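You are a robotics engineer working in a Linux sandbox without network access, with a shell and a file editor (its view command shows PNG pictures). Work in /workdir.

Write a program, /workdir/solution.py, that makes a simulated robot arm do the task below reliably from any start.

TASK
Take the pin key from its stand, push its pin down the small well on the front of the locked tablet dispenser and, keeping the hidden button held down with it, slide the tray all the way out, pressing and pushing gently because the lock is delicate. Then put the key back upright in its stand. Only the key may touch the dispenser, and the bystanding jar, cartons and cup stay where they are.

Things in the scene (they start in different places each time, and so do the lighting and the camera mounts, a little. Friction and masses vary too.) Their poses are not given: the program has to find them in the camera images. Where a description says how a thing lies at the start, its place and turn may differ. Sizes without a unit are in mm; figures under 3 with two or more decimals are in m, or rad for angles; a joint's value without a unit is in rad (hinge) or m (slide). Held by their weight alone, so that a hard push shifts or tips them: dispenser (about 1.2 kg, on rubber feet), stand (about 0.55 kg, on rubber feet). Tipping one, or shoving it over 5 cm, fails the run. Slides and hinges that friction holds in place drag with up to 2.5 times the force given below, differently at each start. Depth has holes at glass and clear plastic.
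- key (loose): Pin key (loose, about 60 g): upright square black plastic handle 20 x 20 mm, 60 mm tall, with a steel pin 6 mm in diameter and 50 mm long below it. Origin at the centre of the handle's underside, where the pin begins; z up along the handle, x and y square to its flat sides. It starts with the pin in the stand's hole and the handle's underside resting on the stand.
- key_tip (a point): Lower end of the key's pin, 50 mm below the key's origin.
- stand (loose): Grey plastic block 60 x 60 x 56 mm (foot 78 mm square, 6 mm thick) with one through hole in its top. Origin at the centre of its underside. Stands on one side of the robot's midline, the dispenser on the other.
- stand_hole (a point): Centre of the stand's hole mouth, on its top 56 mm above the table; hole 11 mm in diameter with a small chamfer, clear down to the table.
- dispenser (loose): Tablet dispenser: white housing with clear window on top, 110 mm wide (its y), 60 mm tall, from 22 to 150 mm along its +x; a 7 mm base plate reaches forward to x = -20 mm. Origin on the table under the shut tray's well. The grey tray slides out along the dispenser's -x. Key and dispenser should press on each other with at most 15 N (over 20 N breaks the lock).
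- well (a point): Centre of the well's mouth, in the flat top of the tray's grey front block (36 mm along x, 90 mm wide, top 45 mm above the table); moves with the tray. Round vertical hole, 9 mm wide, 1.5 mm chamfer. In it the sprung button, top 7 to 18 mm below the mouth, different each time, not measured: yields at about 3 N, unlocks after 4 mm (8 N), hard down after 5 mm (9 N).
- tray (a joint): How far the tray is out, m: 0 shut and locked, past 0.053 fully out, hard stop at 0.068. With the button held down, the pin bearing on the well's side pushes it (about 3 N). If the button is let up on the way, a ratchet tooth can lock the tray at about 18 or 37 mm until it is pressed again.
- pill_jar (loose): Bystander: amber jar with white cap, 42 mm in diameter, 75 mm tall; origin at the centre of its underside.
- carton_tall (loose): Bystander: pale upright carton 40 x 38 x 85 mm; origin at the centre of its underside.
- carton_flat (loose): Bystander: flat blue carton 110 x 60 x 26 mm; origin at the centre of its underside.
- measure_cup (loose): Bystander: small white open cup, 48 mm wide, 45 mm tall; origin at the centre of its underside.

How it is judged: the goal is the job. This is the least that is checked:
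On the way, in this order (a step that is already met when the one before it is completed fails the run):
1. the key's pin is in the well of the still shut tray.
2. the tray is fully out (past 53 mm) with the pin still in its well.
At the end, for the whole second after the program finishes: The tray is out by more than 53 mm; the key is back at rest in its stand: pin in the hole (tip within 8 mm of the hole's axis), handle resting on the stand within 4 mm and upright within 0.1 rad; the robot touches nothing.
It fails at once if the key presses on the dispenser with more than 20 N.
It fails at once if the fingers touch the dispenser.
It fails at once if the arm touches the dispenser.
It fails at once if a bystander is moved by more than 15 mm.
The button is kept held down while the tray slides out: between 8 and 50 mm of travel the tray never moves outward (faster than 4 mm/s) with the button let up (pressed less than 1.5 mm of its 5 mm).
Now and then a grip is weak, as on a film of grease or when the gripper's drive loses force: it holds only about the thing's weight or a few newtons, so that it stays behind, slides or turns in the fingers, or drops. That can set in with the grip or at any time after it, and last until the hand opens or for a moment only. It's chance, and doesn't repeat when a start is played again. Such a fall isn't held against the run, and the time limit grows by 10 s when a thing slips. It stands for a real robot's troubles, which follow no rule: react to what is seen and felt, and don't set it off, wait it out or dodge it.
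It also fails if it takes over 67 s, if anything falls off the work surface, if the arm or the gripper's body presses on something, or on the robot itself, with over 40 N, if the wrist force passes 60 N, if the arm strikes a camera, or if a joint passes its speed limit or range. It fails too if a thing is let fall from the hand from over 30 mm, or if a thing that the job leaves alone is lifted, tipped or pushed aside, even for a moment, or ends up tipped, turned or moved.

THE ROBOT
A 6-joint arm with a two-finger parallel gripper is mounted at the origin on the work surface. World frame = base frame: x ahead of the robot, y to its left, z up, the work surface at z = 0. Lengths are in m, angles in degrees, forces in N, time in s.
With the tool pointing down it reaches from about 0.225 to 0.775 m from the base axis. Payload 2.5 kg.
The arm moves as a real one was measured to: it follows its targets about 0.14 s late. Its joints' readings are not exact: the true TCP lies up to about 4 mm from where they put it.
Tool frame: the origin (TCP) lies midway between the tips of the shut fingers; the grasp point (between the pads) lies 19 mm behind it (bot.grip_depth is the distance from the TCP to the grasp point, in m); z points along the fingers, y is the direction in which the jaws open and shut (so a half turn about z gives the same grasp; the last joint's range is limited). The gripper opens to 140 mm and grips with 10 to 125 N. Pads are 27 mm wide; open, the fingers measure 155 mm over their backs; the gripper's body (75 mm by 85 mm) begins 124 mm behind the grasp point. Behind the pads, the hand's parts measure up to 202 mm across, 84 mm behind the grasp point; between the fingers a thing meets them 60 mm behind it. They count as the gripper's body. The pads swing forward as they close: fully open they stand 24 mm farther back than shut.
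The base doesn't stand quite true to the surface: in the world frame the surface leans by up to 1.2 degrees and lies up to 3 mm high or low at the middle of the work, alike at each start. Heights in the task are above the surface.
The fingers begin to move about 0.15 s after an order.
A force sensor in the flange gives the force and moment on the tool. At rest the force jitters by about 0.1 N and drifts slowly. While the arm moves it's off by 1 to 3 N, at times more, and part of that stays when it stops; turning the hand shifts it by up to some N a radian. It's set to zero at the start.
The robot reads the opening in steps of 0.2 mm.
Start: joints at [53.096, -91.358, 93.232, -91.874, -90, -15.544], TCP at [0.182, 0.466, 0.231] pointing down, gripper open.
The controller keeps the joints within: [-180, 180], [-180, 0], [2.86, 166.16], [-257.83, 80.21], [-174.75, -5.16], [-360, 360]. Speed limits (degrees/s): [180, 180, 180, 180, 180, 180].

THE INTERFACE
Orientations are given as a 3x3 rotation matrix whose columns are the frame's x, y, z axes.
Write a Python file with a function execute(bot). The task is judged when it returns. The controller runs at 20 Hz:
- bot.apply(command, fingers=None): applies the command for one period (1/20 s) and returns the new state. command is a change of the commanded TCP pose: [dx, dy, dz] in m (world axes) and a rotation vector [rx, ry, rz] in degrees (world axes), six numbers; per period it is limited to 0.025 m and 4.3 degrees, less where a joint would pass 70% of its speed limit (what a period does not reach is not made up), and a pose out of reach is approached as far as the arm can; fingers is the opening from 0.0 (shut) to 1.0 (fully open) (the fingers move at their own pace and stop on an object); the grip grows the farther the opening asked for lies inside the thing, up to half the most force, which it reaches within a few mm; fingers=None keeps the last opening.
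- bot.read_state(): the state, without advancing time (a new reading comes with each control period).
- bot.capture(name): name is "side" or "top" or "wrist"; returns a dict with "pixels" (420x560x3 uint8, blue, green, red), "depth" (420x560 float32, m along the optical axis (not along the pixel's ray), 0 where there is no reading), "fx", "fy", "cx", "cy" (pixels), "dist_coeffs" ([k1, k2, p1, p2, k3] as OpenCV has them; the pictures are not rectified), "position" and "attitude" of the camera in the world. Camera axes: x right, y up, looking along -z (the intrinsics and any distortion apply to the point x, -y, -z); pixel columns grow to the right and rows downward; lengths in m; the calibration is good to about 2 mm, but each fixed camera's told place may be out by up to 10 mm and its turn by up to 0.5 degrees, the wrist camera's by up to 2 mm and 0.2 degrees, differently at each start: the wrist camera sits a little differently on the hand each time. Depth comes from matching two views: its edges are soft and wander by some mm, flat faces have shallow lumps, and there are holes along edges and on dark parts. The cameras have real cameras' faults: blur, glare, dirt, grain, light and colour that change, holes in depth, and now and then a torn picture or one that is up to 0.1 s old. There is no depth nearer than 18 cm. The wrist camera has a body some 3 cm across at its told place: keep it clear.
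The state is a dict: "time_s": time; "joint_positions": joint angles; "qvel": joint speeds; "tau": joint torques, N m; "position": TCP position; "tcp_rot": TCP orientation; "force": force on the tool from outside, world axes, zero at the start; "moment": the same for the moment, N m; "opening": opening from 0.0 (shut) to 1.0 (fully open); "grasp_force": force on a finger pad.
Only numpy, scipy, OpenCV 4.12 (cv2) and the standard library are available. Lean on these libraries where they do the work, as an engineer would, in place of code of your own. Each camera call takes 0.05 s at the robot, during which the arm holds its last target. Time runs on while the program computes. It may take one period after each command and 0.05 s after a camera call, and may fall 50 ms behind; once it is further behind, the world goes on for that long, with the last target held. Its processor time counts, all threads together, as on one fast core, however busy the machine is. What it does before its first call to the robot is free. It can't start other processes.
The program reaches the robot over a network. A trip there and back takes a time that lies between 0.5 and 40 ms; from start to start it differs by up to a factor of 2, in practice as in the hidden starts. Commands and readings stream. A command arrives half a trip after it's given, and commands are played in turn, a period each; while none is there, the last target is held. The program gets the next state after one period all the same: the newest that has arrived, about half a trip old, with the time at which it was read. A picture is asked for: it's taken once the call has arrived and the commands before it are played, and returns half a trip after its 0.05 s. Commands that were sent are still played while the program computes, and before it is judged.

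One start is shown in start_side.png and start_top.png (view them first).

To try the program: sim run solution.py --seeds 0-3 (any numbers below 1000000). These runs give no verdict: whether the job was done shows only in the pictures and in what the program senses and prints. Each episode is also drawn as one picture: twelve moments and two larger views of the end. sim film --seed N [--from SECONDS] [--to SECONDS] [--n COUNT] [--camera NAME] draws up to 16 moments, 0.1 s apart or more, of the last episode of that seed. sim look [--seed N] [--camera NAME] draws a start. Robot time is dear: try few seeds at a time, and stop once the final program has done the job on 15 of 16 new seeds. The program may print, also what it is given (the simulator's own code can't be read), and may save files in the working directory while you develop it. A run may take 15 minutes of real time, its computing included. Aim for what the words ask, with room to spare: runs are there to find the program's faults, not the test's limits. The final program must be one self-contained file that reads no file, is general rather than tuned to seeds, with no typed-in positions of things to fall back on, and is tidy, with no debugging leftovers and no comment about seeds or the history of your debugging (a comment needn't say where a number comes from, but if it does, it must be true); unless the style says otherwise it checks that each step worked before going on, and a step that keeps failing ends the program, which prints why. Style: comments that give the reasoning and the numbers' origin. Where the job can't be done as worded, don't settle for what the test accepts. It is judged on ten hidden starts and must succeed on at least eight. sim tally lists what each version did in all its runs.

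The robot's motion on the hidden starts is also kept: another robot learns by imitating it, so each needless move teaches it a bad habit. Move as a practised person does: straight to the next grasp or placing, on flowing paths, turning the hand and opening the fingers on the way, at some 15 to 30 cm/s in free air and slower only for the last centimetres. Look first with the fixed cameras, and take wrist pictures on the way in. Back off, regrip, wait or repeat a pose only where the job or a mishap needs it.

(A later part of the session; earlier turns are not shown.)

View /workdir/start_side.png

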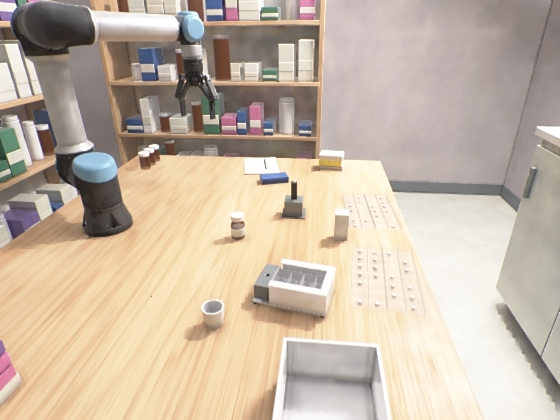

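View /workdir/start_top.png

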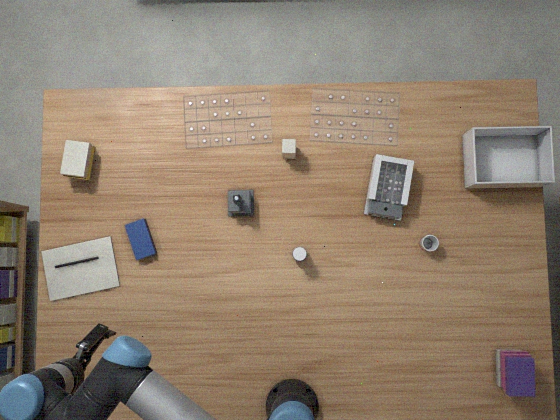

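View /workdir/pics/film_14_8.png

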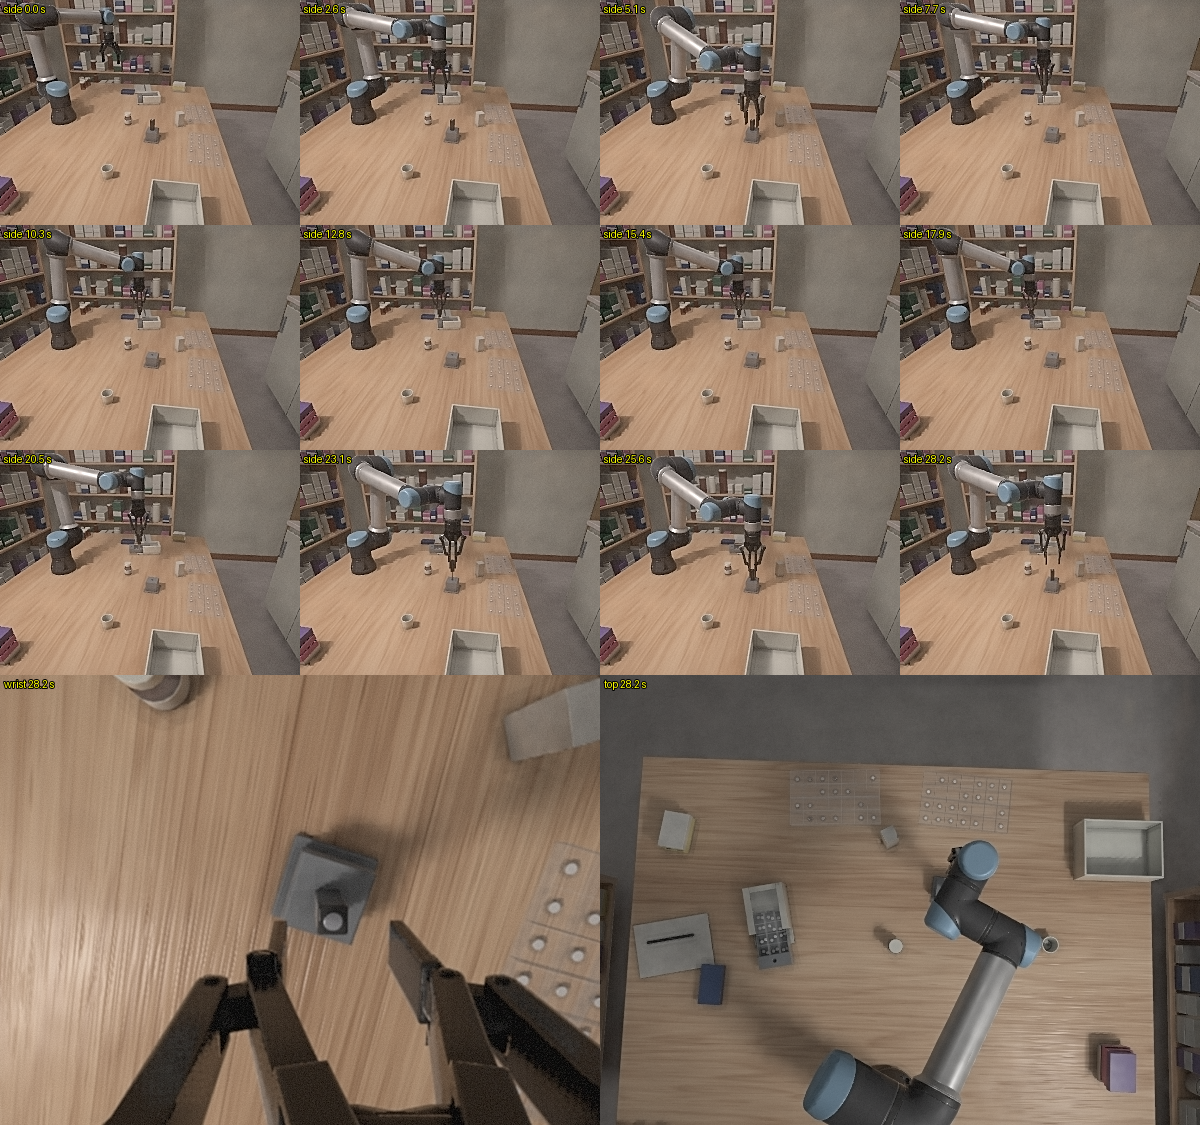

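```bash
cd /workdir; python3 - <<'E'
s=open('solution.py').read()
a=s.index('def find_cap');b=s.index('def key_yaw')
s=s[:a]+'''def find_cap(view, near, search, normal=UP):
    """Centre of the key's cap, or None: its direction from the picture, its distance from depth.

    Where depth is missing, the cap is taken to lie in the plane through `near` with this normal.
    """
    def fix_distance(point):
        surface, ray = view.surface_at(point), point - view.origin
        if surface is not None:
            return surface
        return view.origin + ray * ((near - view.origin) @ normal) / (ray @ normal)

    centre, _ = find_disc(view, near, search, CAP_RADIUS, 1)
    centre, match = find_disc(view, fix_distance(centre), 0.001, CAP_RADIUS, 1)
    if match < 0.45:
        return None
    # Reflections shade the cap unevenly and pull the match aside; a circle through its edge
    # is not misled by them.
    spokes = np.array([heading(a) for a in np.radians(np.arange(0, 360, 10))])
    radii = CAP_RADIUS + np.linspace(-0.0018, 0.0018, 37)
    profile = view.sample(centre + spokes[:, None] * radii[:, None])
    edge = radii[3:-3][(profile[:, :-6] - profile[:, 6:]).argmax(1)]
    basis, keep = np.c_[spokes[:, :2], np.ones(len(spokes))], np.ones(len(spokes), bool)
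    for _ in range(3):
        circle = np.linalg.lstsq(basis[keep], edge[keep], rcond=None)[0]
        error = abs(basis @ circle - edge)
        keep = error <= 2.5 * np.median(error)
    return fix_distance(centre + np.r_[circle[:2], 0])


'''+s[b:]
s=s.replace("cap = find_cap(view, expected.cap, 0.012)","cap = find_cap(view, expected.cap, 0.012, normal=heading(0))     # the jaws fix its x")
s=s.replace("CARRY_HEIGHT = 0.105        # of the pin's tip: 20 mm over the tallest bystander","CARRY_HEIGHT = 0.115        # of the pin's tip: 30 mm over the tallest bystander")
s=s.replace("HAND_TRAVEL = 0.065         # less the pin's play and flex, leaves the tray between 53 and 68 mm","""PULL = 0.064                # less 2 mm of play and flex, leaves the tray 6 mm short of its stop
HOLD_FORCE = 9.6            # just beyond the 9 N at which the button is hard down
FIRM_SQUEEZE = 30.0         # a sound grip reads about 61 N""")
s=s[:s.index('class Job:')]+'''def give_way(push, slack):
    """One period's sideways shift that eases a sideways force beyond the slack.

    Sideways the arm gives about 1 mm to 3 N and answers 0.2 s late, which bounds the gain.
    """
    size = np.hypot(*push[:2])
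    return np.r_[push[:2], 0] / max(size, 1e-6) * np.clip(size - slack, 0, 4) * 0.0008 * PERIOD


class Job:
    def __init__(self, bot):
        self.arm = Arm(bot)
        stand, well, self.yaw = sight(self.arm, survey, "top")
        # The top camera's heights may be 10 mm out; the table itself is within 3 mm of zero.
        self.stand, self.well = np.r_[stand[:2], STAND_TOP], np.r_[well[:2], WELL_TOP]
        self.shut_well = None
        self.tray_out = False
        self.grip = None
        self.needs_regrip = False
        self.bias = np.zeros(3)

    # ---- The held key ----

    def tip(self):
        return self.arm.position + self.arm.axes @ self.grip.tip

    def push(self):
        return self.arm.force - self.bias

    def aim_tip(self, point, yaw=None, speed=FAST):
        """Head for the pose in which the key hangs upright with its tip at a point."""
        yaw = self.arm.goal[3] if yaw is None else yaw
        lean = -self.grip.lean
        return self.arm.head_for(point - attitude(yaw, lean) @ self.grip.tip, yaw, lean, speed)

    def lift(self):
        return self.arm.head_to_height(CARRY_HEIGHT - (self.arm.axes @ self.grip.tip)[2], 0.15)

    def measure_grip(self, view, with_lean=True):
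        """Update the grip from a picture; returns how far the key has slid since the last one."""
        grip = find_grip(self.arm.in_hand(view), self.grip)
        if grip is None:
            raise Retry("the key is not to be seen in the hand")
        slide = abs(grip.cap[2] - self.grip.cap[2])
        self.grip = grip if with_lean else Grip(grip.cap, self.grip.lean)
        print("grip", self.arm.time, grip.cap * 1e3, np.degrees(grip.lean))  # DBG
        return slide

    def see_key(self, search):
        """Cap and yaw of the key standing in its stand."""
        def measure(view):
            height = STAND_TOP + HANDLE_LENGTH + CAP_RISE
            cap = find_cap(view, view.above_table(self.stand, height), search)
            # The task allows the handle 4 mm above the stand.
            if cap is None or abs(view.heights(cap) - height) > 0.004:
                raise Lost("the key is not standing in its stand")
            self.stand = view.above_table(cap, STAND_TOP)
            return cap, key_yaw(view, cap)
        return sight(self.arm, measure)

    def take_key(self):
        arm = self.arm
        arm.fingers = OPEN
        # Two pictures on the way down: the first gives the turn, the second the last millimetre.
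        if np.linalg.norm(arm.pose[:2] - self.stand[:2]) > 0.01 or abs(arm.pose[4]) > 0.1:
            arm.follow(arm.head_for(np.r_[self.stand[:2], 0.19], self.yaw, 0), overlap=0.3)
            arm.head_to_height(0.135, speed=0.065)
            arm.dwell(0.35)
            cap, yaw = self.see_key(0.028)
            yaw = arm.goal[3] + wrap(yaw - arm.goal[3], np.pi / 2)
            arm.follow(arm.head_for(cap + 0.012 * UP, yaw))
            arm.head_to_height(cap[2] - CAP_IN_HAND, speed=0.09)
        arm.dwell(0.1)
        cap, yaw = self.see_key(0.012)
        arm.head_for(cap - CAP_IN_HAND * UP, arm.goal[3] + wrap(yaw - arm.goal[3], np.pi / 2), 0)
        arm.finish()
        self.grip = Grip(np.array([self.grip.cap[0] if self.grip else 0.0, 0, CAP_IN_HAND]))
        self.needs_regrip = False
        arm.close()
        if arm.squeeze < FIRM_SQUEEZE:
            raise Slipped("the fingers close without force")
        # Look while the pin is still in the stand: a key that stays behind is then still safe.
        # The hole's shadow hides the handle's edge here, so the lean is left for later.
        self.lift()
        arm.dwell(0.25)
        if sight(arm, lambda view: self.measure_grip(view, with_lean=False)) > 0.003:
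            raise Slipped("the key stayed behind in the stand")

    def carry_to(self, hole, height, radius, on_sight=None):
        """Bring the tip to 3 mm above a hole; returns the hole's measured centre."""
        arm = self.arm

        def see_hole(near, search):
            def measure(view):
                self.measure_grip(view)
                return view, find_hole(view, near, height, radius, search)
            return sight(arm, measure)

        # Sideways travel blends in once the tip is above the stand and the housing.
        self.lift()
        while self.tip()[2] < HOUSING_TOP + 0.01:
            arm.tick()
        # Aim 8 mm to the side away from the camera, so that the key does not hide the hole.
        hover = np.r_[hole[:2], CARRY_HEIGHT] - 0.008 * heading(self.yaw + np.pi / 2)
        arm.follow(self.aim_tip(hover, self.yaw), overlap=0.25)
        self.aim_tip(np.r_[hover[:2], hole[2] + 0.036], speed=0.04)
        arm.dwell(0.3)
        view, hole = see_hole(hole, 0.02)
        if on_sight:
            on_sight(view, hole)
        arm.follow(self.aim_tip(hole + 0.036 * UP, self.yaw))
        self.aim_tip(hole + 0.008 * UP, speed=0.06)
        arm.dwell(0.1)
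        view, hole = see_hole(hole, 0.008)
        self.aim_tip(hole + 0.003 * UP)
        arm.finish()
        return hole

    def enter(self, hole, speed):
        """Feel the tip 3 mm into a hole, giving way to its chamfer."""
        arm = self.arm
        # The sensor's offset changes with every fast move, so it is taken just before contact.
        free = []
        while self.tip()[2] > hole[2] + 0.0015 or len(free) < 3:
            arm.tick(-speed * PERIOD * UP)
            free.append(arm.force)
        self.bias = np.median(free[-5:], axis=0)
        for _ in range(50):
            if self.tip()[2] < hole[2] - 0.003:
                return
            push = self.push()
            sink = speed * np.clip((3.0 - push[2]) / 2.0, -1, 1)
            arm.tick(give_way(push, 1.0) - sink * PERIOD * UP)
        raise Retry("the pin does not go into the hole")

    # ---- The dispenser ----

    def press_button(self):
        arm = self.arm
        touched = None
        for _ in range(160):
            push, depth = self.push(), self.well[2] - self.tip()[2]
            if push[2] > 2.0 and touched is None:
                touched = depth
            elif push[2] < 1.0:
                touched = None      # it was only the pin brushing the well's side
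            stroke = 0.0 if touched is None else depth - touched
            # The sensor may be 1 N out, so the stroke must agree that the button is down.
            if push[2] > HOLD_FORCE - 0.3 and stroke > 0.0045:
                return
            if push[2] > HOLD_FORCE + 2.0:
                raise Retry("the pin jams before the button is down")
            if (stroke > 0.008 or depth > DEEPEST_PRESS + 0.002
                    or arm.position[2] < self.well[2] - WELL_TOP + HOUSING_TOP + 0.008):
                raise Slipped("the key slid up in the fingers instead of pressing the button")
            # Run down the soft spring to 8.3 N, allowing for travel that is ordered but not yet
            # made. Then creep: on the hard stop the force rises by 13 N per mm.
            pending = arm.position[2] - arm.pose[2]
            sink = np.clip(((8.3 - push[2]) / BUTTON_RATE - pending) / 0.2, 0.0013, 0.011)
            arm.tick(give_way(push, 2.0) - sink * PERIOD * UP)
        raise Retry("the button does not go down")

    def slide_tray(self):
        arm = self.arm
        out, across = -heading(self.yaw), heading(self.yaw + np.pi / 2)
        speed = 0.0
        for _ in range(240):
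            push = self.push()
            # The arm trails its target by some 0.15 s, so it will run on by that much.
            left = PULL - (self.tip() - self.shut_well) @ out - 0.15 * speed
            if left < 0.0003:
                return
            # Below 4.8 N the button would be less than 1.5 mm down. The tray drags with 7.5 N
            # at most, and 10.5 N beside the holding force stays under 15 N in all.
            let_up = push[2] < 5.5 or arm.squeeze < FIRM_SQUEEZE
            if let_up or -push @ out > 10.5:
                arm.tick(((arm.position - arm.pose[:3]) @ out - 0.001) * out)
                raise Slipped("the key let the button up") if let_up else Retry("the tray sticks")
            # Creep until the tray has moved by more than the pin's play: the lock is then free.
            top = 0.006 if (self.tip() - self.well) @ out < 0.0035 else 0.025
            speed = min(speed + 0.003, top, np.sqrt(0.08 * left))
            rise = 0.0003 * (push[2] - np.clip(push[2], HOLD_FORCE - 0.3, HOLD_FORCE + 0.7))
            arm.tick((speed * out + rise * UP) * PERIOD + give_way((push @ across) * across, 1.0))
        raise Retry("the tray does not get all the way out")

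    def ease_off(self):
        """Let the pin's sideways load go while rising: on its own that would add to the press."""
        arm = self.arm
        arm.dwell(0.1)
        stroke = arm.head_for(arm.position + 0.006 * UP, speed=0.03)
        arm.follow(stroke, overlap=0.2)

    def open_tray(self):
        arm = self.arm

        def orient(view, well):
            if self.shut_well is None:
                self.yaw = dispenser_yaw(view, well, self.yaw)

        self.well = self.carry_to(self.well, WELL_TOP, WELL_RADIUS, orient)
        if self.shut_well is None:
            self.shut_well = self.well
        if self.grip.cap[2] < 0.022:
            raise Slipped("too little of the handle is left in the fingers to push the tray")
        self.enter(self.well, 0.006)
        try:
            self.press_button()
            self.slide_tray()
        except Slipped as mishap:
            # Standing on the button, the key is safe for a quick new grip. Should that not cure
            # it, the next slip sends it back to the stand.
            self.ease_off_in_place()
            raise
        finally:
            self.well = np.r_[self.tip()[:2], self.well[2]]
        self.ease_off()
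        arm.follow(self.lift(), overlap=0.15)

        def see_tray(view):
            self.measure_grip(view)
            return find_hole(view, self.well, WELL_TOP, WELL_RADIUS, 0.008)

        self.well = sight(arm, see_tray)
        travel = (self.shut_well - self.well) @ heading(self.yaw)
        print(f"tray out by {travel * 1000:.0f} mm")
        if travel < TRAY_OUT + 0.003:
            raise Retry("the tray is not fully out")
        self.tray_out = True

    def ease_off_in_place(self):
        self.ease_off()

    # ---- The stand ----

    def put_back(self):
        arm = self.arm
        offset = self.tip() - self.stand
        if np.hypot(*offset[:2]) > 0.007 or offset[2] > -0.005:
            self.stand = self.carry_to(self.stand, STAND_TOP, STAND_HOLE_RADIUS)
            self.enter(self.stand, 0.012)
        for _ in range(80):
            push, left = self.push(), self.tip()[2] - (self.stand[2] - PIN_LENGTH)
            # A key that slides in the fingers is seated too, though it hardly pushes back.
            if left < -0.002 or left < 0.003 and push[2] > 2.5:
                arm.open()
                return
            if push[2] > 8.0:
                break
            pending = arm.position[2] - arm.pose[2]
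            sink = np.clip((left - pending - 0.001) / 0.12, 0.006, min(0.02 + 5 * pending, 0.09))
            arm.tick(give_way(push, 2.0) - sink * PERIOD * UP)
        raise Retry("the key does not go all the way into the stand")

    def withdraw(self):
        arm = self.arm
        arm.follow(arm.head_for(arm.pose[:3] + 0.07 * arm.axes[:, 2], speed=0.2))
        arm.dwell(0.1)
        self.see_key(0.012)

    def run(self):
        arm = self.arm
        for _ in range(6):
            try:
                if not arm.holding:
                    self.take_key()
                if not (self.tray_out or self.needs_regrip):
                    self.open_tray()
                self.put_back()
                if self.tray_out:
                    self.withdraw()
                    return
            except Retry as mishap:
                print(f"{arm.time:.1f} s: {mishap}")
                arm.halt()
                if isinstance(mishap, Lost):
                    raise Failure("lost")
                if isinstance(mishap, Slipped):
                    self.needs_regrip = True
                    if not arm.holding:
                        arm.open()
        raise Failure("too many mishaps")


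def execute(bot):
    try:
        Job(bot).run()
        print("Done: the tray is out and the key is back in its stand.")
    except (Failure, Retry) as problem:
        print("Stopped:", problem)
'''
s=s.replace('''class Dropped(Retry):
    """The key has left the fingers."""''','''class Lost(Retry):
    """The key is neither in the fingers nor in its stand."""''').replace("raise Dropped","raise Lost")
open('solution.py','w').write(s)
E
cat > sm.py <<'E'
import pickle,sys,re,numpy as np
for l in open(sys.argv[1]):
    m=re.search(r'd/r\d+.pkl',l)
    if m:
        g=pickle.load(open(m[0],'rb'));o=[]
        for ph in('enter','press_button','slide_tray','ease_off','put_back'):
            F=np.array([e[1] for n,c,f,s,e in g['log'] if n==ph and e])
            if len(F):o.append('%s %.1fs max|F| %.1f'%(ph[:5],len(F)/20,np.linalg.norm(F,axis=1).max())+(' minFz %.1f Fx %.1f Fy %.1f'%(F[:,2].min(),F[:,0].max(),abs(F[:,1]).max()) if ph=='slide_tray' else ''))
        print('   ',m[0],' | '.join(o))
    elif 'drawn' not in l and 'printed' not in l and (len(sys.argv)>2 or 'grip ' not in l[:10]):print(l.rstrip().replace('(forces smoothed over 0.04 s; joint_speed as a share of its limit)',''))
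E
cat solution.py hook.py > dev.py; sim run dev.py --seeds 10-15 > log; python3 sm.py log v
```

```text
seed 10: ran (27.53 s, 0.12 s of it while the program computed)
  peaks : {'wrist_N': 11.07, 'joint_speed': 0.34}
    grip 6.2 [-3.2346  0.2188 41.7544] -0.4000000000000412
    grip 9.1167 [-3.235   0.0167 41.502 ] -0.20000000000004192
    grip 9.5833 [-3.2295  0.0325 41.4767] -0.30000000000004157
    grip 19.3917 [-3.2589  0.007  41.6193] -0.20000000000004192
    tray out by 62 mm
    grip 21.85 [-3.2944  0.0397 41.5284] -0.30000000000004157
    grip 22.3083 [-3.2584  0.0958 41.6242] -0.30000000000004157
    Done: the tray is out and the key is back in its stand.
    d/r37218.pkl enter 1.8s max|F| 1.2 | press 3.1s max|F| 10.1 | slide 3.8s max|F| 11.2 minFz 7.0 Fx 6.2 Fy 1.9 | ease_ 0.4s max|F| 11.1 | put_b 1.5s max|F| 5.0
seed 11: ran (1.94 s, 0.12 s of it while the program computed)
  peaks : {'wrist_N': 0.32, 'joint_speed': 0.03}
    Stopped: the top camera does not show the stand
    d/r83044.pkl 
seed 12: ran (23.72 s, 0.11 s of it while the program computed)
  peaks : {'wrist_N': 11.09, 'joint_speed': 0.26}
    grip 4.7917 [-1.9143  0.3439 41.7658] 0.39999999999995595
    grip 7.0 [-1.9305  0.4514 42.0015] -4.263256414560602e-14
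    grip 7.4583 [-1.8784  0.3692 41.7863] 0.2999999999999563
    grip 16.375 [-1.9009  0.3877 41.8324] -4.263256414560602e-14
    tray out by 62 mm
    grip 18.1333 [-1.9452  0.4122 41.9499] -4.263256414560602e-14
    grip 18.5917 [-1.9136  0.2809 41.6679] 0.09999999999995701
    Done: the tray is out and the key is back in its stand.
    d/r21041.pkl enter 1.9s max|F| 2.4 | press 2.2s max|F| 9.8 | slide 3.8s max|F| 12.5 minFz 7.0 Fx 7.8 Fy 2.4 | ease_ 0.4s max|F| 11.9 | put_b 1.4s max|F| 3.8
seed 13: ran (24.08 s, 0.16 s of it while the program computed)
  peaks : {'wrist_N': 11.58, 'joint_speed': 0.33}
    grip 5.1417 [-0.9129 -0.2748 41.1607] -4.263256414560602e-14
    grip 7.4083 [-0.7355 -0.2214 41.0573] -0.10000000000004228
    grip 7.875 [-0.7384 -0.2447 41.0295] -0.10000000000004228
    grip 16.5833 [-0.7476 -0.2345 41.0034] -0.10000000000004228
    tray out by 62 mm
    grip 18.3917 [-0.7881 -0.2589 41.0065] -4.263256414560602e-14
    grip 18.8583 [-0.872  -0.1081 41.257 ] -0.20000000000004192
    Done: the tray is out and the key is back in its stand.
    d/r62602.pkl enter 1.8s max|F| 0.9 | press 2.0s max|F| 10.2 | slide 3.8s max|F| 12.1 minFz 6.8 Fx 6.4 Fy 2.0 | ease_ 0.4s max|F| 11.5 | put_b 1.4s max|F| 4.1
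seed 14: ran (54.53 s, 0.16 s of it while the program computed)
  peaks : {'wrist_N': 12.06, 'joint_speed': 0.3}
    grip 4.1917 [-1.4568  0.0299 41.1376] -0.30000000000004157
    grip 7.05 [-1.4063  0.1199 41.3364] -0.4000000000000412
    grip 7.5083 [-1.3953  0.1119 41.2043] -0.30000000000004157
    11.1 s: the key slid up in the fingers instead of pressing the button
    grip 13.9667 [-1.459   0.1033 48.9461] -0.20000000000004192
    grip 14.4333 [-1.424   0.1059 48.919 ] -0.10000000000004228
    grip 18.8583 [-1.4346  0.006  41.7108] -0.20000000000004192
    grip 21.7667 [-1.5052  0.1104 41.8422] -0.10000000000004228
    grip 22.225 [-1.4171  0.1599 41.8583] -0.20000000000004192
    25.8 s: the key slid up in the fingers instead of pressing the button
    grip 28.6833 [-1.4593  0.2855 49.7813] -0.10000000000004228
    grip 29.15 [-1.411   0.2006 49.7149] -0.10000000000004228
    grip 33.5333 [-1.4787 -0.0335 41.8095] -0.10000000000004228
    grip 36.4417 [-1.4743  0.0118 41.7811] -4.263256414560602e-14
    grip 36.9 [-1.4583  0.0511 41.9148] -0.10000000000004228
    grip 46.1083 [-1.5007  0.0388 42.0469] -0.30000000000004157
    tray out by 61 mm
    grip 48.5667 [-1.4538 -0.0667 41.7834] -0.20000000000004192
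    grip 49.0333 [-1.4256 -0.0141 41.8192] -0.30000000000004157
    Done: the tray is out and the key is back in its stand.
    d/r50862.pkl enter 5.4s max|F| 1.2 | press 5.5s max|F| 10.5 | slide 3.6s max|F| 12.0 minFz 8.1 Fx 6.2 Fy 2.3 | ease_ 1.1s max|F| 11.7 | put_b 5.0s max|F| 7.0
seed 15: ran (26.51 s, 0.09 s of it while the program computed)
  peaks : {'wrist_N': 11.83, 'joint_speed': 0.29}
    grip 5.625 [-3.4329  0.0692 41.87  ] 0.0
    grip 8.2833 [-3.4499  0.1332 41.9808] -4.263256414560602e-14
    grip 8.75 [-3.4648  0.1509 42.0547] -4.263256414560602e-14
    grip 18.6583 [-3.4321  0.1473 42.096 ] -0.20000000000004192
    tray out by 61 mm
    grip 20.9667 [-3.4472 -0.0121 41.756 ] -0.10000000000004228
    grip 21.425 [-3.501   0.0981 41.9183] -0.20000000000004192
    Done: the tray is out and the key is back in its stand.
    d/r50616.pkl enter 1.9s max|F| 3.0 | press 3.2s max|F| 10.0 | slide 3.7s max|F| 11.7 minFz 7.1 Fx 6.3 Fy 2.2 | ease_ 0.4s max|F| 10.8 | put_b 1.4s max|F| 5.8
6 run
```

```bash
cd /workdir; python3 tr.py d/r50862.pkl 9.3 12.3;python3 tr.py d/r50862.pkl 24.3 26.2;  python3 tr.py d/r21041.pkl 11.1 13.2; cat > t4.py <<'E'
import pickle,sys
from solution import *
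g=pickle.load(open('d/r83044.pkl','rb'));o=[]
for n,c,s in g['pics'][1:3]:
    v=View(c,np.eye(3));H=v.heights(v.cloud());z=cv2.applyColorMap(np.clip((H+.01)/.13*255,0,255).astype(np.uint8),cv2.COLORMAP_TURBO);z[c['depth']==0]=0
    o.append(cv2.resize(np.hstack([c['pixels'][110:290,130:450],z[110:290,130:450]]),None,fx=3,fy=3,interpolation=0))
cv2.imwrite('o.png',np.vstack(o))
E
python3 t4.py
```

View /workdir/o.png

```text
9.32 enter        v [   0.0   -0.0   -6.0] tip [  -0.0    0.1   -2.8] F [  -0.2   -0.3   -0.4] 19.4 18.2
9.37 enter        v [   0.0   -0.0   -6.0] tip [  -0.0    0.1   -3.2] F [   0.1   -0.2   -0.5] 19.4 18.2
9.42 press_button v [   0.1   -0.1  -11.0] tip [  -0.0    0.1   -3.4] F [  -0.2   -0.1   -0.4] 19.4 18.2
9.47 press_button v [   0.1   -0.1  -11.0] tip [  -0.0    0.1   -3.8] F [   0.6   -0.4   -0.2] 19.4 18.2
9.52 press_button v [   0.1   -0.1  -11.0] tip [  -0.0    0.1   -4.2] F [   0.1   -0.3   -0.3] 19.4 18.2
9.57 press_button v [   0.1   -0.1  -11.0] tip [  -0.0    0.1   -4.7] F [  -0.0    0.1   -0.2] 19.4 18.2
9.62 press_button v [   0.1   -0.1  -11.0] tip [  -0.0    0.1   -5.2] F [  -0.4   -0.1   -0.2] 19.4 18.2
9.67 press_button v [   0.1   -0.1  -11.0] tip [  -0.0    0.1   -5.8] F [   0.3    0.0   -0.1] 19.4 18.2
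9.72 press_button v [   0.1   -0.1  -11.0] tip [  -0.0    0.1   -6.3] F [  -0.1   -0.0   -0.3] 19.4 18.2
9.77 press_button v [   0.1   -0.1  -11.0] tip [  -0.0    0.1   -6.9] F [  -0.3    0.2   -0.3] 19.4 18.2
9.82 press_button v [   0.1   -0.1  -11.0] tip [  -0.0    0.1   -7.4] F [   0.1   -0.0   -0.4] 19.4 18.2
9.87 press_button v [   0.1   -0.1  -11.0] tip [  -0.0    0.1   -8.0] F [   0.1    0.0   -0.8] 19.4 18.2
9.92 press_button v [   0.1   -0.1  -11.0] tip [  -0.0    0.1   -8.5] F [  -0.1    0.2   -0.8] 19.4 18.2
9.97 press_button v [   0.1   -0.1  -11.0] tip [  -0.0    0.1   -9.1] F [  -0.1    0.0    1.7] 19.4 18.1
10.02 press_button v [   0.1   -0.1  -11.0] tip [   0.0   -0.1   -9.4] F [  -0.1   -0.0    2.2] 19.4 18.3
10.07 press_button v [   0.1   -0.1  -11.0] tip [   0.0   -0.1   -9.9] F [   0.2   -0.1    1.8] 19.4 18.2
10.12 press_button v [   0.1   -0.1  -11.0] tip [   0.0   -0.1  -10.5] F [   0.1   -0.2    2.3] 19.4 18.2
10.17 press_button v [   0.1   -0.1  -11.0] tip [   0.0   -0.1  -11.0] F [   0.4   -0.1    2.3] 19.4 18.2
10.22 press_button v [   0.1   -0.1  -11.0] tip [   0.0   -0.1  -11.6] F [   0.1   -0.3    2.4] 19.4 18.2
10.27 press_button v [   0.1   -0.1  -11.0] tip [   0.0   -0.1  -12.1] F [   0.1   -0.2    2.6] 19.4 18.2
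10.32 press_button v [   0.1   -0.1  -11.0] tip [   0.0   -0.1  -12.7] F [   0.3   -0.0    1.9] 19.4 18.2
10.37 press_button v [   0.1   -0.1  -11.0] tip [   0.0   -0.1  -13.2] F [  -0.3   -0.3    1.7] 19.4 18.2
10.42 press_button v [   0.1   -0.1  -11.0] tip [   0.0   -0.1  -13.8] F [  -0.2   -0.9    2.2] 19.4 18.2
10.47 press_button v [   0.1   -0.1  -11.0] tip [   0.0   -0.1  -14.3] F [  -0.3   -0.6    2.3] 19.4 18.2
10.52 press_button v [   0.1   -0.1  -11.0] tip [   0.0   -0.1  -14.9] F [  -0.2   -0.8    2.3] 19.4 18.2
10.57 press_button v [   0.1   -0.1  -11.0] tip [   0.0   -0.1  -15.4] F [  -0.0   -0.4    2.4] 19.4 18.2
10.62 press_button v [   0.1   -0.1  -11.0] tip [   0.0   -0.1  -16.0] F [  -0.1   -0.6    2.3] 19.4 18.2
10.67 press_button v [   0.1   -0.1  -11.0] tip [   0.0   -0.1  -16.5] F [  -0.3   -0.1    2.3] 19.6 18.2
10.72 press_button v [   0.1   -0.1  -11.0] tip [   0.0   -0.1  -17.1] F [   0.5   -0.3    2.2] 18.3 67.3
10.77 press_button v [   0.1   -0.1  -11.0] tip [   0.1   -0.2  -17.6] F [  -0.1    0.0    2.9] 18.3 66.0
10.82 ease_off     v [   0.0    0.0    0.0] tip [   0.1   -0.2  -18.1] F [  -0.3    0.1    3.5] 18.3 66.2
10.87 ease_off     v [   0.0    0.0    0.0] tip [   0.1   -0.2  -18.5] F [  -0.7   -0.0    3.9] 18.3 66.2
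10.92 ease_off     v [   0.0   -0.0    0.9] tip [   0.1   -0.2  -18.7] F [  -0.0    0.4    5.0] 18.3 66.3
10.97 ease_off     v [   0.1   -0.1    7.4] tip [   0.1   -0.2  -18.8] F [  -0.1    0.3    5.1] 18.3 66.3
11.02 ease_off     v [   0.1   -0.3   17.4] tip [   0.1   -0.2  -18.8] F [   0.0    0.4    4.4] 18.3 66.3
11.07 ease_off     v [   0.2   -0.4   26.3] tip [   0.0   -0.2  -18.6] F [   0.3    0.3    4.1] 18.3 66.3
11.12 ease_off     v [   0.2   -0.5   30.0] tip [   0.0   -0.2  -18.0] F [  -0.0    0.1    3.2] 18.3 66.3
11.17 carry_to     v [  -0.0    0.0    2.6] tip [   0.0   -0.2  -17.1] F [  -0.5   -0.3    2.0] 18.3 66.2
11.22 carry_to     v [  -0.1    0.1   22.0] tip [   0.0   -0.1  -16.2] F [   0.0    0.1   -1.0] 18.3 65.8
11.27 carry_to     v [  -0.3    0.3   55.6] tip [  -0.0   -0.0  -15.5] F [   0.5   -0.3   -1.3] 18.3 65.8
11.32 carry_to     v [  -0.4    0.6   94.4] tip [  -0.1    0.0  -14.4] F [   0.4   -0.1   -1.7] 18.3 65.8
11.37 carry_to     v [  -0.6    0.8  128.1] tip [  -0.1    0.1  -12.2] F [   0.5   -0.1   -1.9] 18.3 65.8
11.42 carry_to     v [  -0.7    0.9  147.5] tip [  -0.2    0.2   -8.6] F [   0.4    0.1   -2.2] 18.3 65.8
11.47 carry_to     v [  -0.7    0.9  150.0] tip [  -0.1    0.1   -3.6] F [   0.5   -0.1   -2.2] 18.3 65.8
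11.52 carry_to     v [  -0.7    0.9  150.0] tip [  -0.1    0.1    2.6] F [  -0.5   -0.1   -1.5] 18.3 65.8
11.57 carry_to     v [  -0.7    0.9  150.0] tip [  -0.0   -0.0    9.5] F [   0.9   -0.7   -1.2] 18.3 65.8
11.62 carry_to     v [  -0.7    0.9  150.0] tip [   0.0   -0.1   16.7] F [   1.4   -0.5   -1.0] 18.3 65.8
11.67 carry_to     v [  -0.7    0.9  150.0] tip [   0.1   -0.1   24.1] F [   0.3   -0.5   -0.8] 18.3 65.8
11.72 carry_to     v [  -0.3    3.6  144.0] tip [   0.1   -0.2   31.5] F [   0.4   -0.7   -0.7] 18.3 65.8
11.77 carry_to     v [   2.3   25.0  119.9] tip [   0.1   -0.2   38.9] F [  -0.1   -0.8   -1.5] 18.3 65.8
11.82 carry_to     v [   7.0   64.2   83.7] tip [   0.2    0.0   46.1] F [   0.8   -1.2   -1.1] 18.3 65.8
11.87 carry_to     v [  13.1  114.9   45.0] tip [   0.6    0.9   52.4] F [  -0.0    0.0   -0.4] 18.3 65.8
11.92 carry_to     v [  19.5  168.9   14.1] tip [   1.6    3.2   57.5] F [  -0.2   -1.1   -0.6] 18.3 65.8
11.97 carry_to     v [  25.2  217.3   -0.6] tip [   3.2    7.3   61.0] F [   0.4   -1.9   -0.2] 18.3 65.8
12.02 carry_to     v [  29.2  252.1   -1.4] tip [   5.7   13.5   63.1] F [  -1.2   -2.1    0.3] 18.3 65.8
12.07 carry_to     v [  31.0  267.7   -1.4] tip [   9.0   21.9   64.1] F [  -1.1   -2.1   -0.6] 18.3 65.8
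12.12 carry_to     v [  31.1  268.2   -1.4] tip [  13.1   32.0   64.7] F [  -0.3   -0.9   -0.1] 18.3 65.8
12.17 carry_to     v [  31.1  268.2   -1.4] tip [  17.7   43.3   64.9] F [  -0.2   -0.4   -1.2] 18.3 65.8
12.22 carry_to     v [  31.1  268.2   -1.4] tip [  22.5   55.3   65.1] F [   0.9   -0.4   -1.1] 18.3 65.8
12.27 carry_to     v [  31.1  268.2   -1.4] tip [  27.5   67.5   65.2] F [   0.4   -0.5   -0.6] 18.3 65.8
24.33 press_button v [   0.1   -0.1  -11.0] tip [  -0.4    0.0   -5.3] F [  -0.0    0.3   -0.1] 19.3 24.7
24.38 press_button v [   0.1   -0.1  -11.0] tip [  -0.4    0.0   -5.8] F [  -0.3    0.7    0.1] 19.3 24.7
24.43 press_button v [   0.1   -0.1  -11.0] tip [  -0.4    0.0   -6.4] F [   0.1    0.1   -0.0] 19.3 24.7
24.48 press_button v [   0.1   -0.1  -11.0] tip [  -0.4    0.0   -6.9] F [   0.2    0.4   -0.4] 19.3 24.7
24.53 press_button v [   0.1   -0.1  -11.0] tip [  -0.4    0.0   -7.5] F [   0.0   -0.1   -0.3] 19.3 24.7
24.58 press_button v [   0.1   -0.1  -11.0] tip [  -0.4    0.0   -8.0] F [   0.4   -0.2   -0.1] 19.3 24.7
24.63 press_button v [   0.1   -0.1  -11.0] tip [  -0.4    0.0   -8.6] F [   0.0   -0.1   -0.1] 19.3 24.7
24.68 press_button v [   0.1   -0.1  -11.0] tip [  -0.4   -0.0   -9.1] F [  -0.3   -0.2    2.6] 19.3 24.7
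24.73 press_button v [   0.1   -0.1  -11.0] tip [  -0.3   -0.2   -9.5] F [  -0.4    0.0    3.0] 19.3 24.7
24.78 press_button v [   0.1   -0.1  -11.0] tip [  -0.3   -0.2   -9.9] F [   0.1    0.0    3.3] 19.3 24.7
24.83 press_button v [   0.1   -0.1  -11.0] tip [  -0.3   -0.3  -10.5] F [   0.1    0.2    3.3] 19.3 24.7
24.88 press_button v [   0.1   -0.1  -11.0] tip [  -0.3   -0.3  -11.0] F [   0.0    0.1    3.6] 19.3 24.7
24.93 press_button v [   0.0   -0.1  -10.7] tip [  -0.3   -0.3  -11.6] F [  -0.0    0.4    3.5] 19.3 24.7
24.98 press_button v [   0.1   -0.1  -11.0] tip [  -0.3   -0.3  -12.1] F [   0.2    0.3    2.9] 19.3 24.7
25.03 press_button v [   0.1   -0.1  -11.0] tip [  -0.3   -0.3  -12.6] F [   0.1    0.6    3.3] 19.3 24.7
25.08 press_button v [   0.1   -0.1  -11.0] tip [  -0.3   -0.3  -13.2] F [   0.2    0.6    3.1] 19.3 24.7
25.13 press_button v [   0.1   -0.1  -11.0] tip [  -0.3   -0.3  -13.7] F [  -0.2    0.1    3.1] 19.3 24.7
25.18 press_button v [   0.1   -0.1  -11.0] tip [  -0.3   -0.3  -14.3] F [   0.2    0.1    3.1] 19.3 24.7
25.23 press_button v [   0.1   -0.1  -11.0] tip [  -0.3   -0.3  -14.8] F [  -0.3    0.0    3.4] 19.3 24.7
25.28 press_button v [   0.1   -0.1  -11.0] tip [  -0.3   -0.3  -15.4] F [  -0.2    0.1    2.9] 19.4 24.7
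25.33 press_button v [   0.1   -0.1  -11.0] tip [  -0.3   -0.3  -15.9] F [  -0.3   -0.0    3.3] 19.4 24.7
25.38 press_button v [   0.1   -0.1  -11.0] tip [  -0.3   -0.3  -16.5] F [  -0.7   -0.1    2.8] 19.4 24.7
25.43 press_button v [   0.1   -0.1  -11.0] tip [  -0.3   -0.3  -17.0] F [  -0.5    0.0    2.6] 19.4 24.7
25.48 press_button v [   0.1   -0.1  -11.0] tip [  -0.3   -0.3  -17.6] F [  -0.1    0.1    3.3] 18.3 67.0
25.53 ease_off     v [   0.0    0.0    0.0] tip [  -0.3   -0.3  -18.1] F [  -0.5    0.4    3.6] 18.3 66.1
25.58 ease_off     v [   0.0    0.0    0.0] tip [  -0.3   -0.3  -18.5] F [  -0.7    0.3    4.2] 18.3 66.2
25.63 ease_off     v [   0.0   -0.0    0.9] tip [  -0.3   -0.3  -18.8] F [  -1.0    0.3    4.8] 18.3 66.2
25.68 ease_off     v [   0.1   -0.1    7.4] tip [  -0.3   -0.3  -18.9] F [  -0.8    0.3    4.8] 18.3 66.3
25.73 ease_off     v [   0.2   -0.3   17.4] tip [  -0.3   -0.3  -18.8] F [  -0.7    0.5    4.6] 18.3 66.3
25.78 ease_off     v [   0.3   -0.5   26.3] tip [  -0.3   -0.3  -18.6] F [  -0.9    0.6    3.9] 18.3 66.3
25.83 ease_off     v [   0.3   -0.5   30.0] tip [  -0.3   -0.3  -18.0] F [  -0.9    0.8    3.6] 18.3 66.3
25.88 carry_to     v [  -0.0    0.0    2.6] tip [  -0.3   -0.3  -17.1] F [  -0.7    0.4    2.2] 18.3 66.3
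25.93 carry_to     v [  -0.1    0.1   22.0] tip [  -0.3   -0.2  -16.3] F [  -0.2    0.2   -0.8] 18.3 65.8
25.98 carry_to     v [  -0.3    0.3   55.6] tip [  -0.4   -0.1  -15.6] F [   0.1    0.3   -1.1] 18.3 65.8
26.03 carry_to     v [  -0.4    0.6   94.4] tip [  -0.4   -0.0  -14.4] F [  -0.2    0.0   -0.9] 18.3 65.8
26.08 carry_to     v [  -0.6    0.8  128.1] tip [  -0.5    0.0  -12.3] F [  -0.3   -0.2   -1.4] 18.3 65.8
26.13 carry_to     v [  -0.7    0.9  147.5] tip [  -0.5    0.1   -8.7] F [   0.6    0.2   -1.7] 18.3 65.8
26.18 carry_to     v [  -0.7    0.9  150.0] tip [  -0.5    0.1   -3.6] F [   0.6    0.4   -1.8] 18.3 65.8
11.12 press_button v [  -0.2    0.4   -1.3] tip [   0.2    0.1  -14.1] F [  -1.7    0.9    8.4] 18.1 61.7
11.18 press_button v [   0.0   -0.0   -1.3] tip [   0.2    0.1  -14.1] F [  -2.0    1.4    8.5] 18.1 61.7
11.22 press_button v [  -0.2    0.2   -1.3] tip [   0.2    0.1  -14.2] F [  -1.7    1.1    8.7] 18.1 61.8
11.28 press_button v [   0.0   -0.0   -1.3] tip [   0.2    0.1  -14.2] F [  -2.1    1.1    8.4] 18.1 61.8
11.32 press_button v [  -0.2    0.2   -1.3] tip [   0.2    0.1  -14.3] F [  -1.9    0.9    8.8] 18.1 61.8
11.38 press_button v [  -0.0    0.0   -1.3] tip [   0.2    0.1  -14.3] F [  -1.7    1.1    8.8] 18.1 61.8
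11.43 press_button v [   0.0   -0.0   -1.3] tip [   0.2    0.1  -14.4] F [  -1.8    1.1    9.1] 18.1 61.8
11.47 press_button v [  -0.1    0.1   -1.3] tip [   0.2    0.1  -14.5] F [  -1.9    1.0    9.2] 18.1 61.8
11.53 press_button v [  -0.1    0.1   -1.3] tip [   0.2    0.1  -14.5] F [  -1.8    1.3    9.1] 18.1 61.8
11.57 press_button v [  -0.1    0.1   -1.3] tip [   0.2    0.1  -14.6] F [  -1.7    1.2    9.6] 18.1 61.8
11.62 slide_tray   v [  -2.9    0.8   -0.0] tip [   0.2    0.1  -14.6] F [  -1.7    1.2    9.2] 18.1 61.8
11.68 slide_tray   v [  -5.8    1.5   -0.1] tip [   0.1    0.1  -14.7] F [  -1.2    1.3    9.1] 18.1 61.8
11.72 slide_tray   v [  -5.8    1.5   -0.1] tip [   0.1    0.1  -14.7] F [  -1.5    1.3    9.4] 18.1 61.8
11.78 slide_tray   v [  -5.8    1.5   -0.0] tip [  -0.0    0.1  -14.7] F [  -0.3    1.0    8.8] 18.1 61.7
11.82 slide_tray   v [  -5.9    1.3   -0.2] tip [  -0.2    0.1  -14.7] F [   0.3    1.0    8.5] 18.1 61.7
11.88 slide_tray   v [  -5.9    1.3   -0.3] tip [  -0.3    0.1  -14.7] F [   1.2    1.5    8.5] 18.1 61.7
11.93 slide_tray   v [  -5.8    1.7   -0.3] tip [  -0.5    0.1  -14.6] F [   1.8    1.5    8.5] 18.1 61.7
11.97 slide_tray   v [  -5.8    1.6   -0.3] tip [  -0.6    0.1  -14.6] F [   2.7    1.6    8.4] 18.1 61.6
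12.03 slide_tray   v [  -5.8    1.7   -0.3] tip [  -0.8    0.1  -14.5] F [   2.9    0.9    8.5] 18.1 61.6
12.07 slide_tray   v [  -5.9    1.3   -0.3] tip [  -1.1    0.2  -14.5] F [   3.0    1.4    8.5] 18.1 61.6
12.12 slide_tray   v [  -5.8    1.6   -0.3] tip [  -1.3    0.2  -14.5] F [   3.4    1.4    8.2] 18.1 61.6
12.18 slide_tray   v [  -5.8    1.6   -0.4] tip [  -1.5    0.2  -14.5] F [   4.4    1.4    7.5] 18.1 61.5
12.22 slide_tray   v [  -5.8    1.5   -0.6] tip [  -1.7    0.2  -14.5] F [   4.8    1.4    7.3] 18.1 61.5
12.28 slide_tray   v [  -5.8    1.6   -0.6] tip [  -1.9    0.3  -14.5] F [   5.1    2.0    7.9] 18.1 61.5
12.32 slide_tray   v [  -5.7    2.0   -0.5] tip [  -2.1    0.3  -14.4] F [   6.0    2.2    7.8] 18.1 61.5
12.38 slide_tray   v [  -5.7    2.2   -0.5] tip [  -2.3    0.4  -14.4] F [   6.6    2.2    7.0] 18.1 61.5
12.43 slide_tray   v [  -5.7    2.2   -0.7] tip [  -2.6    0.4  -14.4] F [   6.8    2.0    7.3] 18.1 61.4
12.47 slide_tray   v [  -5.7    2.0   -0.6] tip [  -2.8    0.4  -14.5] F [   6.7    2.2    7.4] 18.1 61.5
12.53 slide_tray   v [  -5.7    2.2   -0.6] tip [  -3.1    0.4  -14.5] F [   6.9    2.2    7.8] 18.1 61.5
12.57 slide_tray   v [  -5.7    2.2   -0.5] tip [  -3.4    0.5  -14.5] F [   6.3    2.3    8.1] 18.1 61.5
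12.62 slide_tray   v [  -5.6    2.3   -0.4] tip [  -3.7    0.5  -14.5] F [   6.7    2.3    8.3] 18.1 61.5
12.68 slide_tray   v [  -8.6    2.9   -0.3] tip [  -4.0    0.5  -14.5] F [   6.4    2.4    7.9] 18.1 61.5
12.72 slide_tray   v [ -11.5    3.7   -0.5] tip [  -4.3    0.5  -14.5] F [   6.5    2.3    8.3] 18.1 61.5
12.78 slide_tray   v [ -14.4    4.2   -0.4] tip [  -4.7    0.6  -14.5] F [   6.6    1.9    8.8] 18.1 61.6
12.82 slide_tray   v [ -17.4    4.5   -0.3] tip [  -5.2    0.6  -14.5] F [   6.9    2.3    8.7] 18.1 61.6
12.88 slide_tray   v [ -20.3    5.4   -0.3] tip [  -5.8    0.7  -14.5] F [   6.8    2.4    9.0] 18.1 61.6
12.93 slide_tray   v [ -23.2    6.1   -0.2] tip [  -6.6    0.7  -14.5] F [   6.4    1.8    9.1] 18.1 61.6
12.97 slide_tray   v [ -24.3    5.9   -0.2] tip [  -7.6    0.7  -14.5] F [   7.1    1.8    8.8] 18.1 61.6
13.03 slide_tray   v [ -24.3    5.9   -0.3] tip [  -8.6    0.8  -14.5] F [   6.9    2.1    8.9] 18.1 61.6
13.07 slide_tray   v [ -24.3    6.1   -0.2] tip [  -9.8    0.8  -14.5] F [   6.9    1.6    8.7] 18.1 61.6
13.12 slide_tray   v [ -24.3    5.7   -0.3] tip [ -11.0    0.8  -14.5] F [   6.6    1.6    8.7] 18.1 61.6
13.18 slide_tray   v [ -24.3    5.8   -0.3] tip [ -12.2    0.8  -14.5] F [   7.2    1.8    8.7] 18.1 61.6
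```

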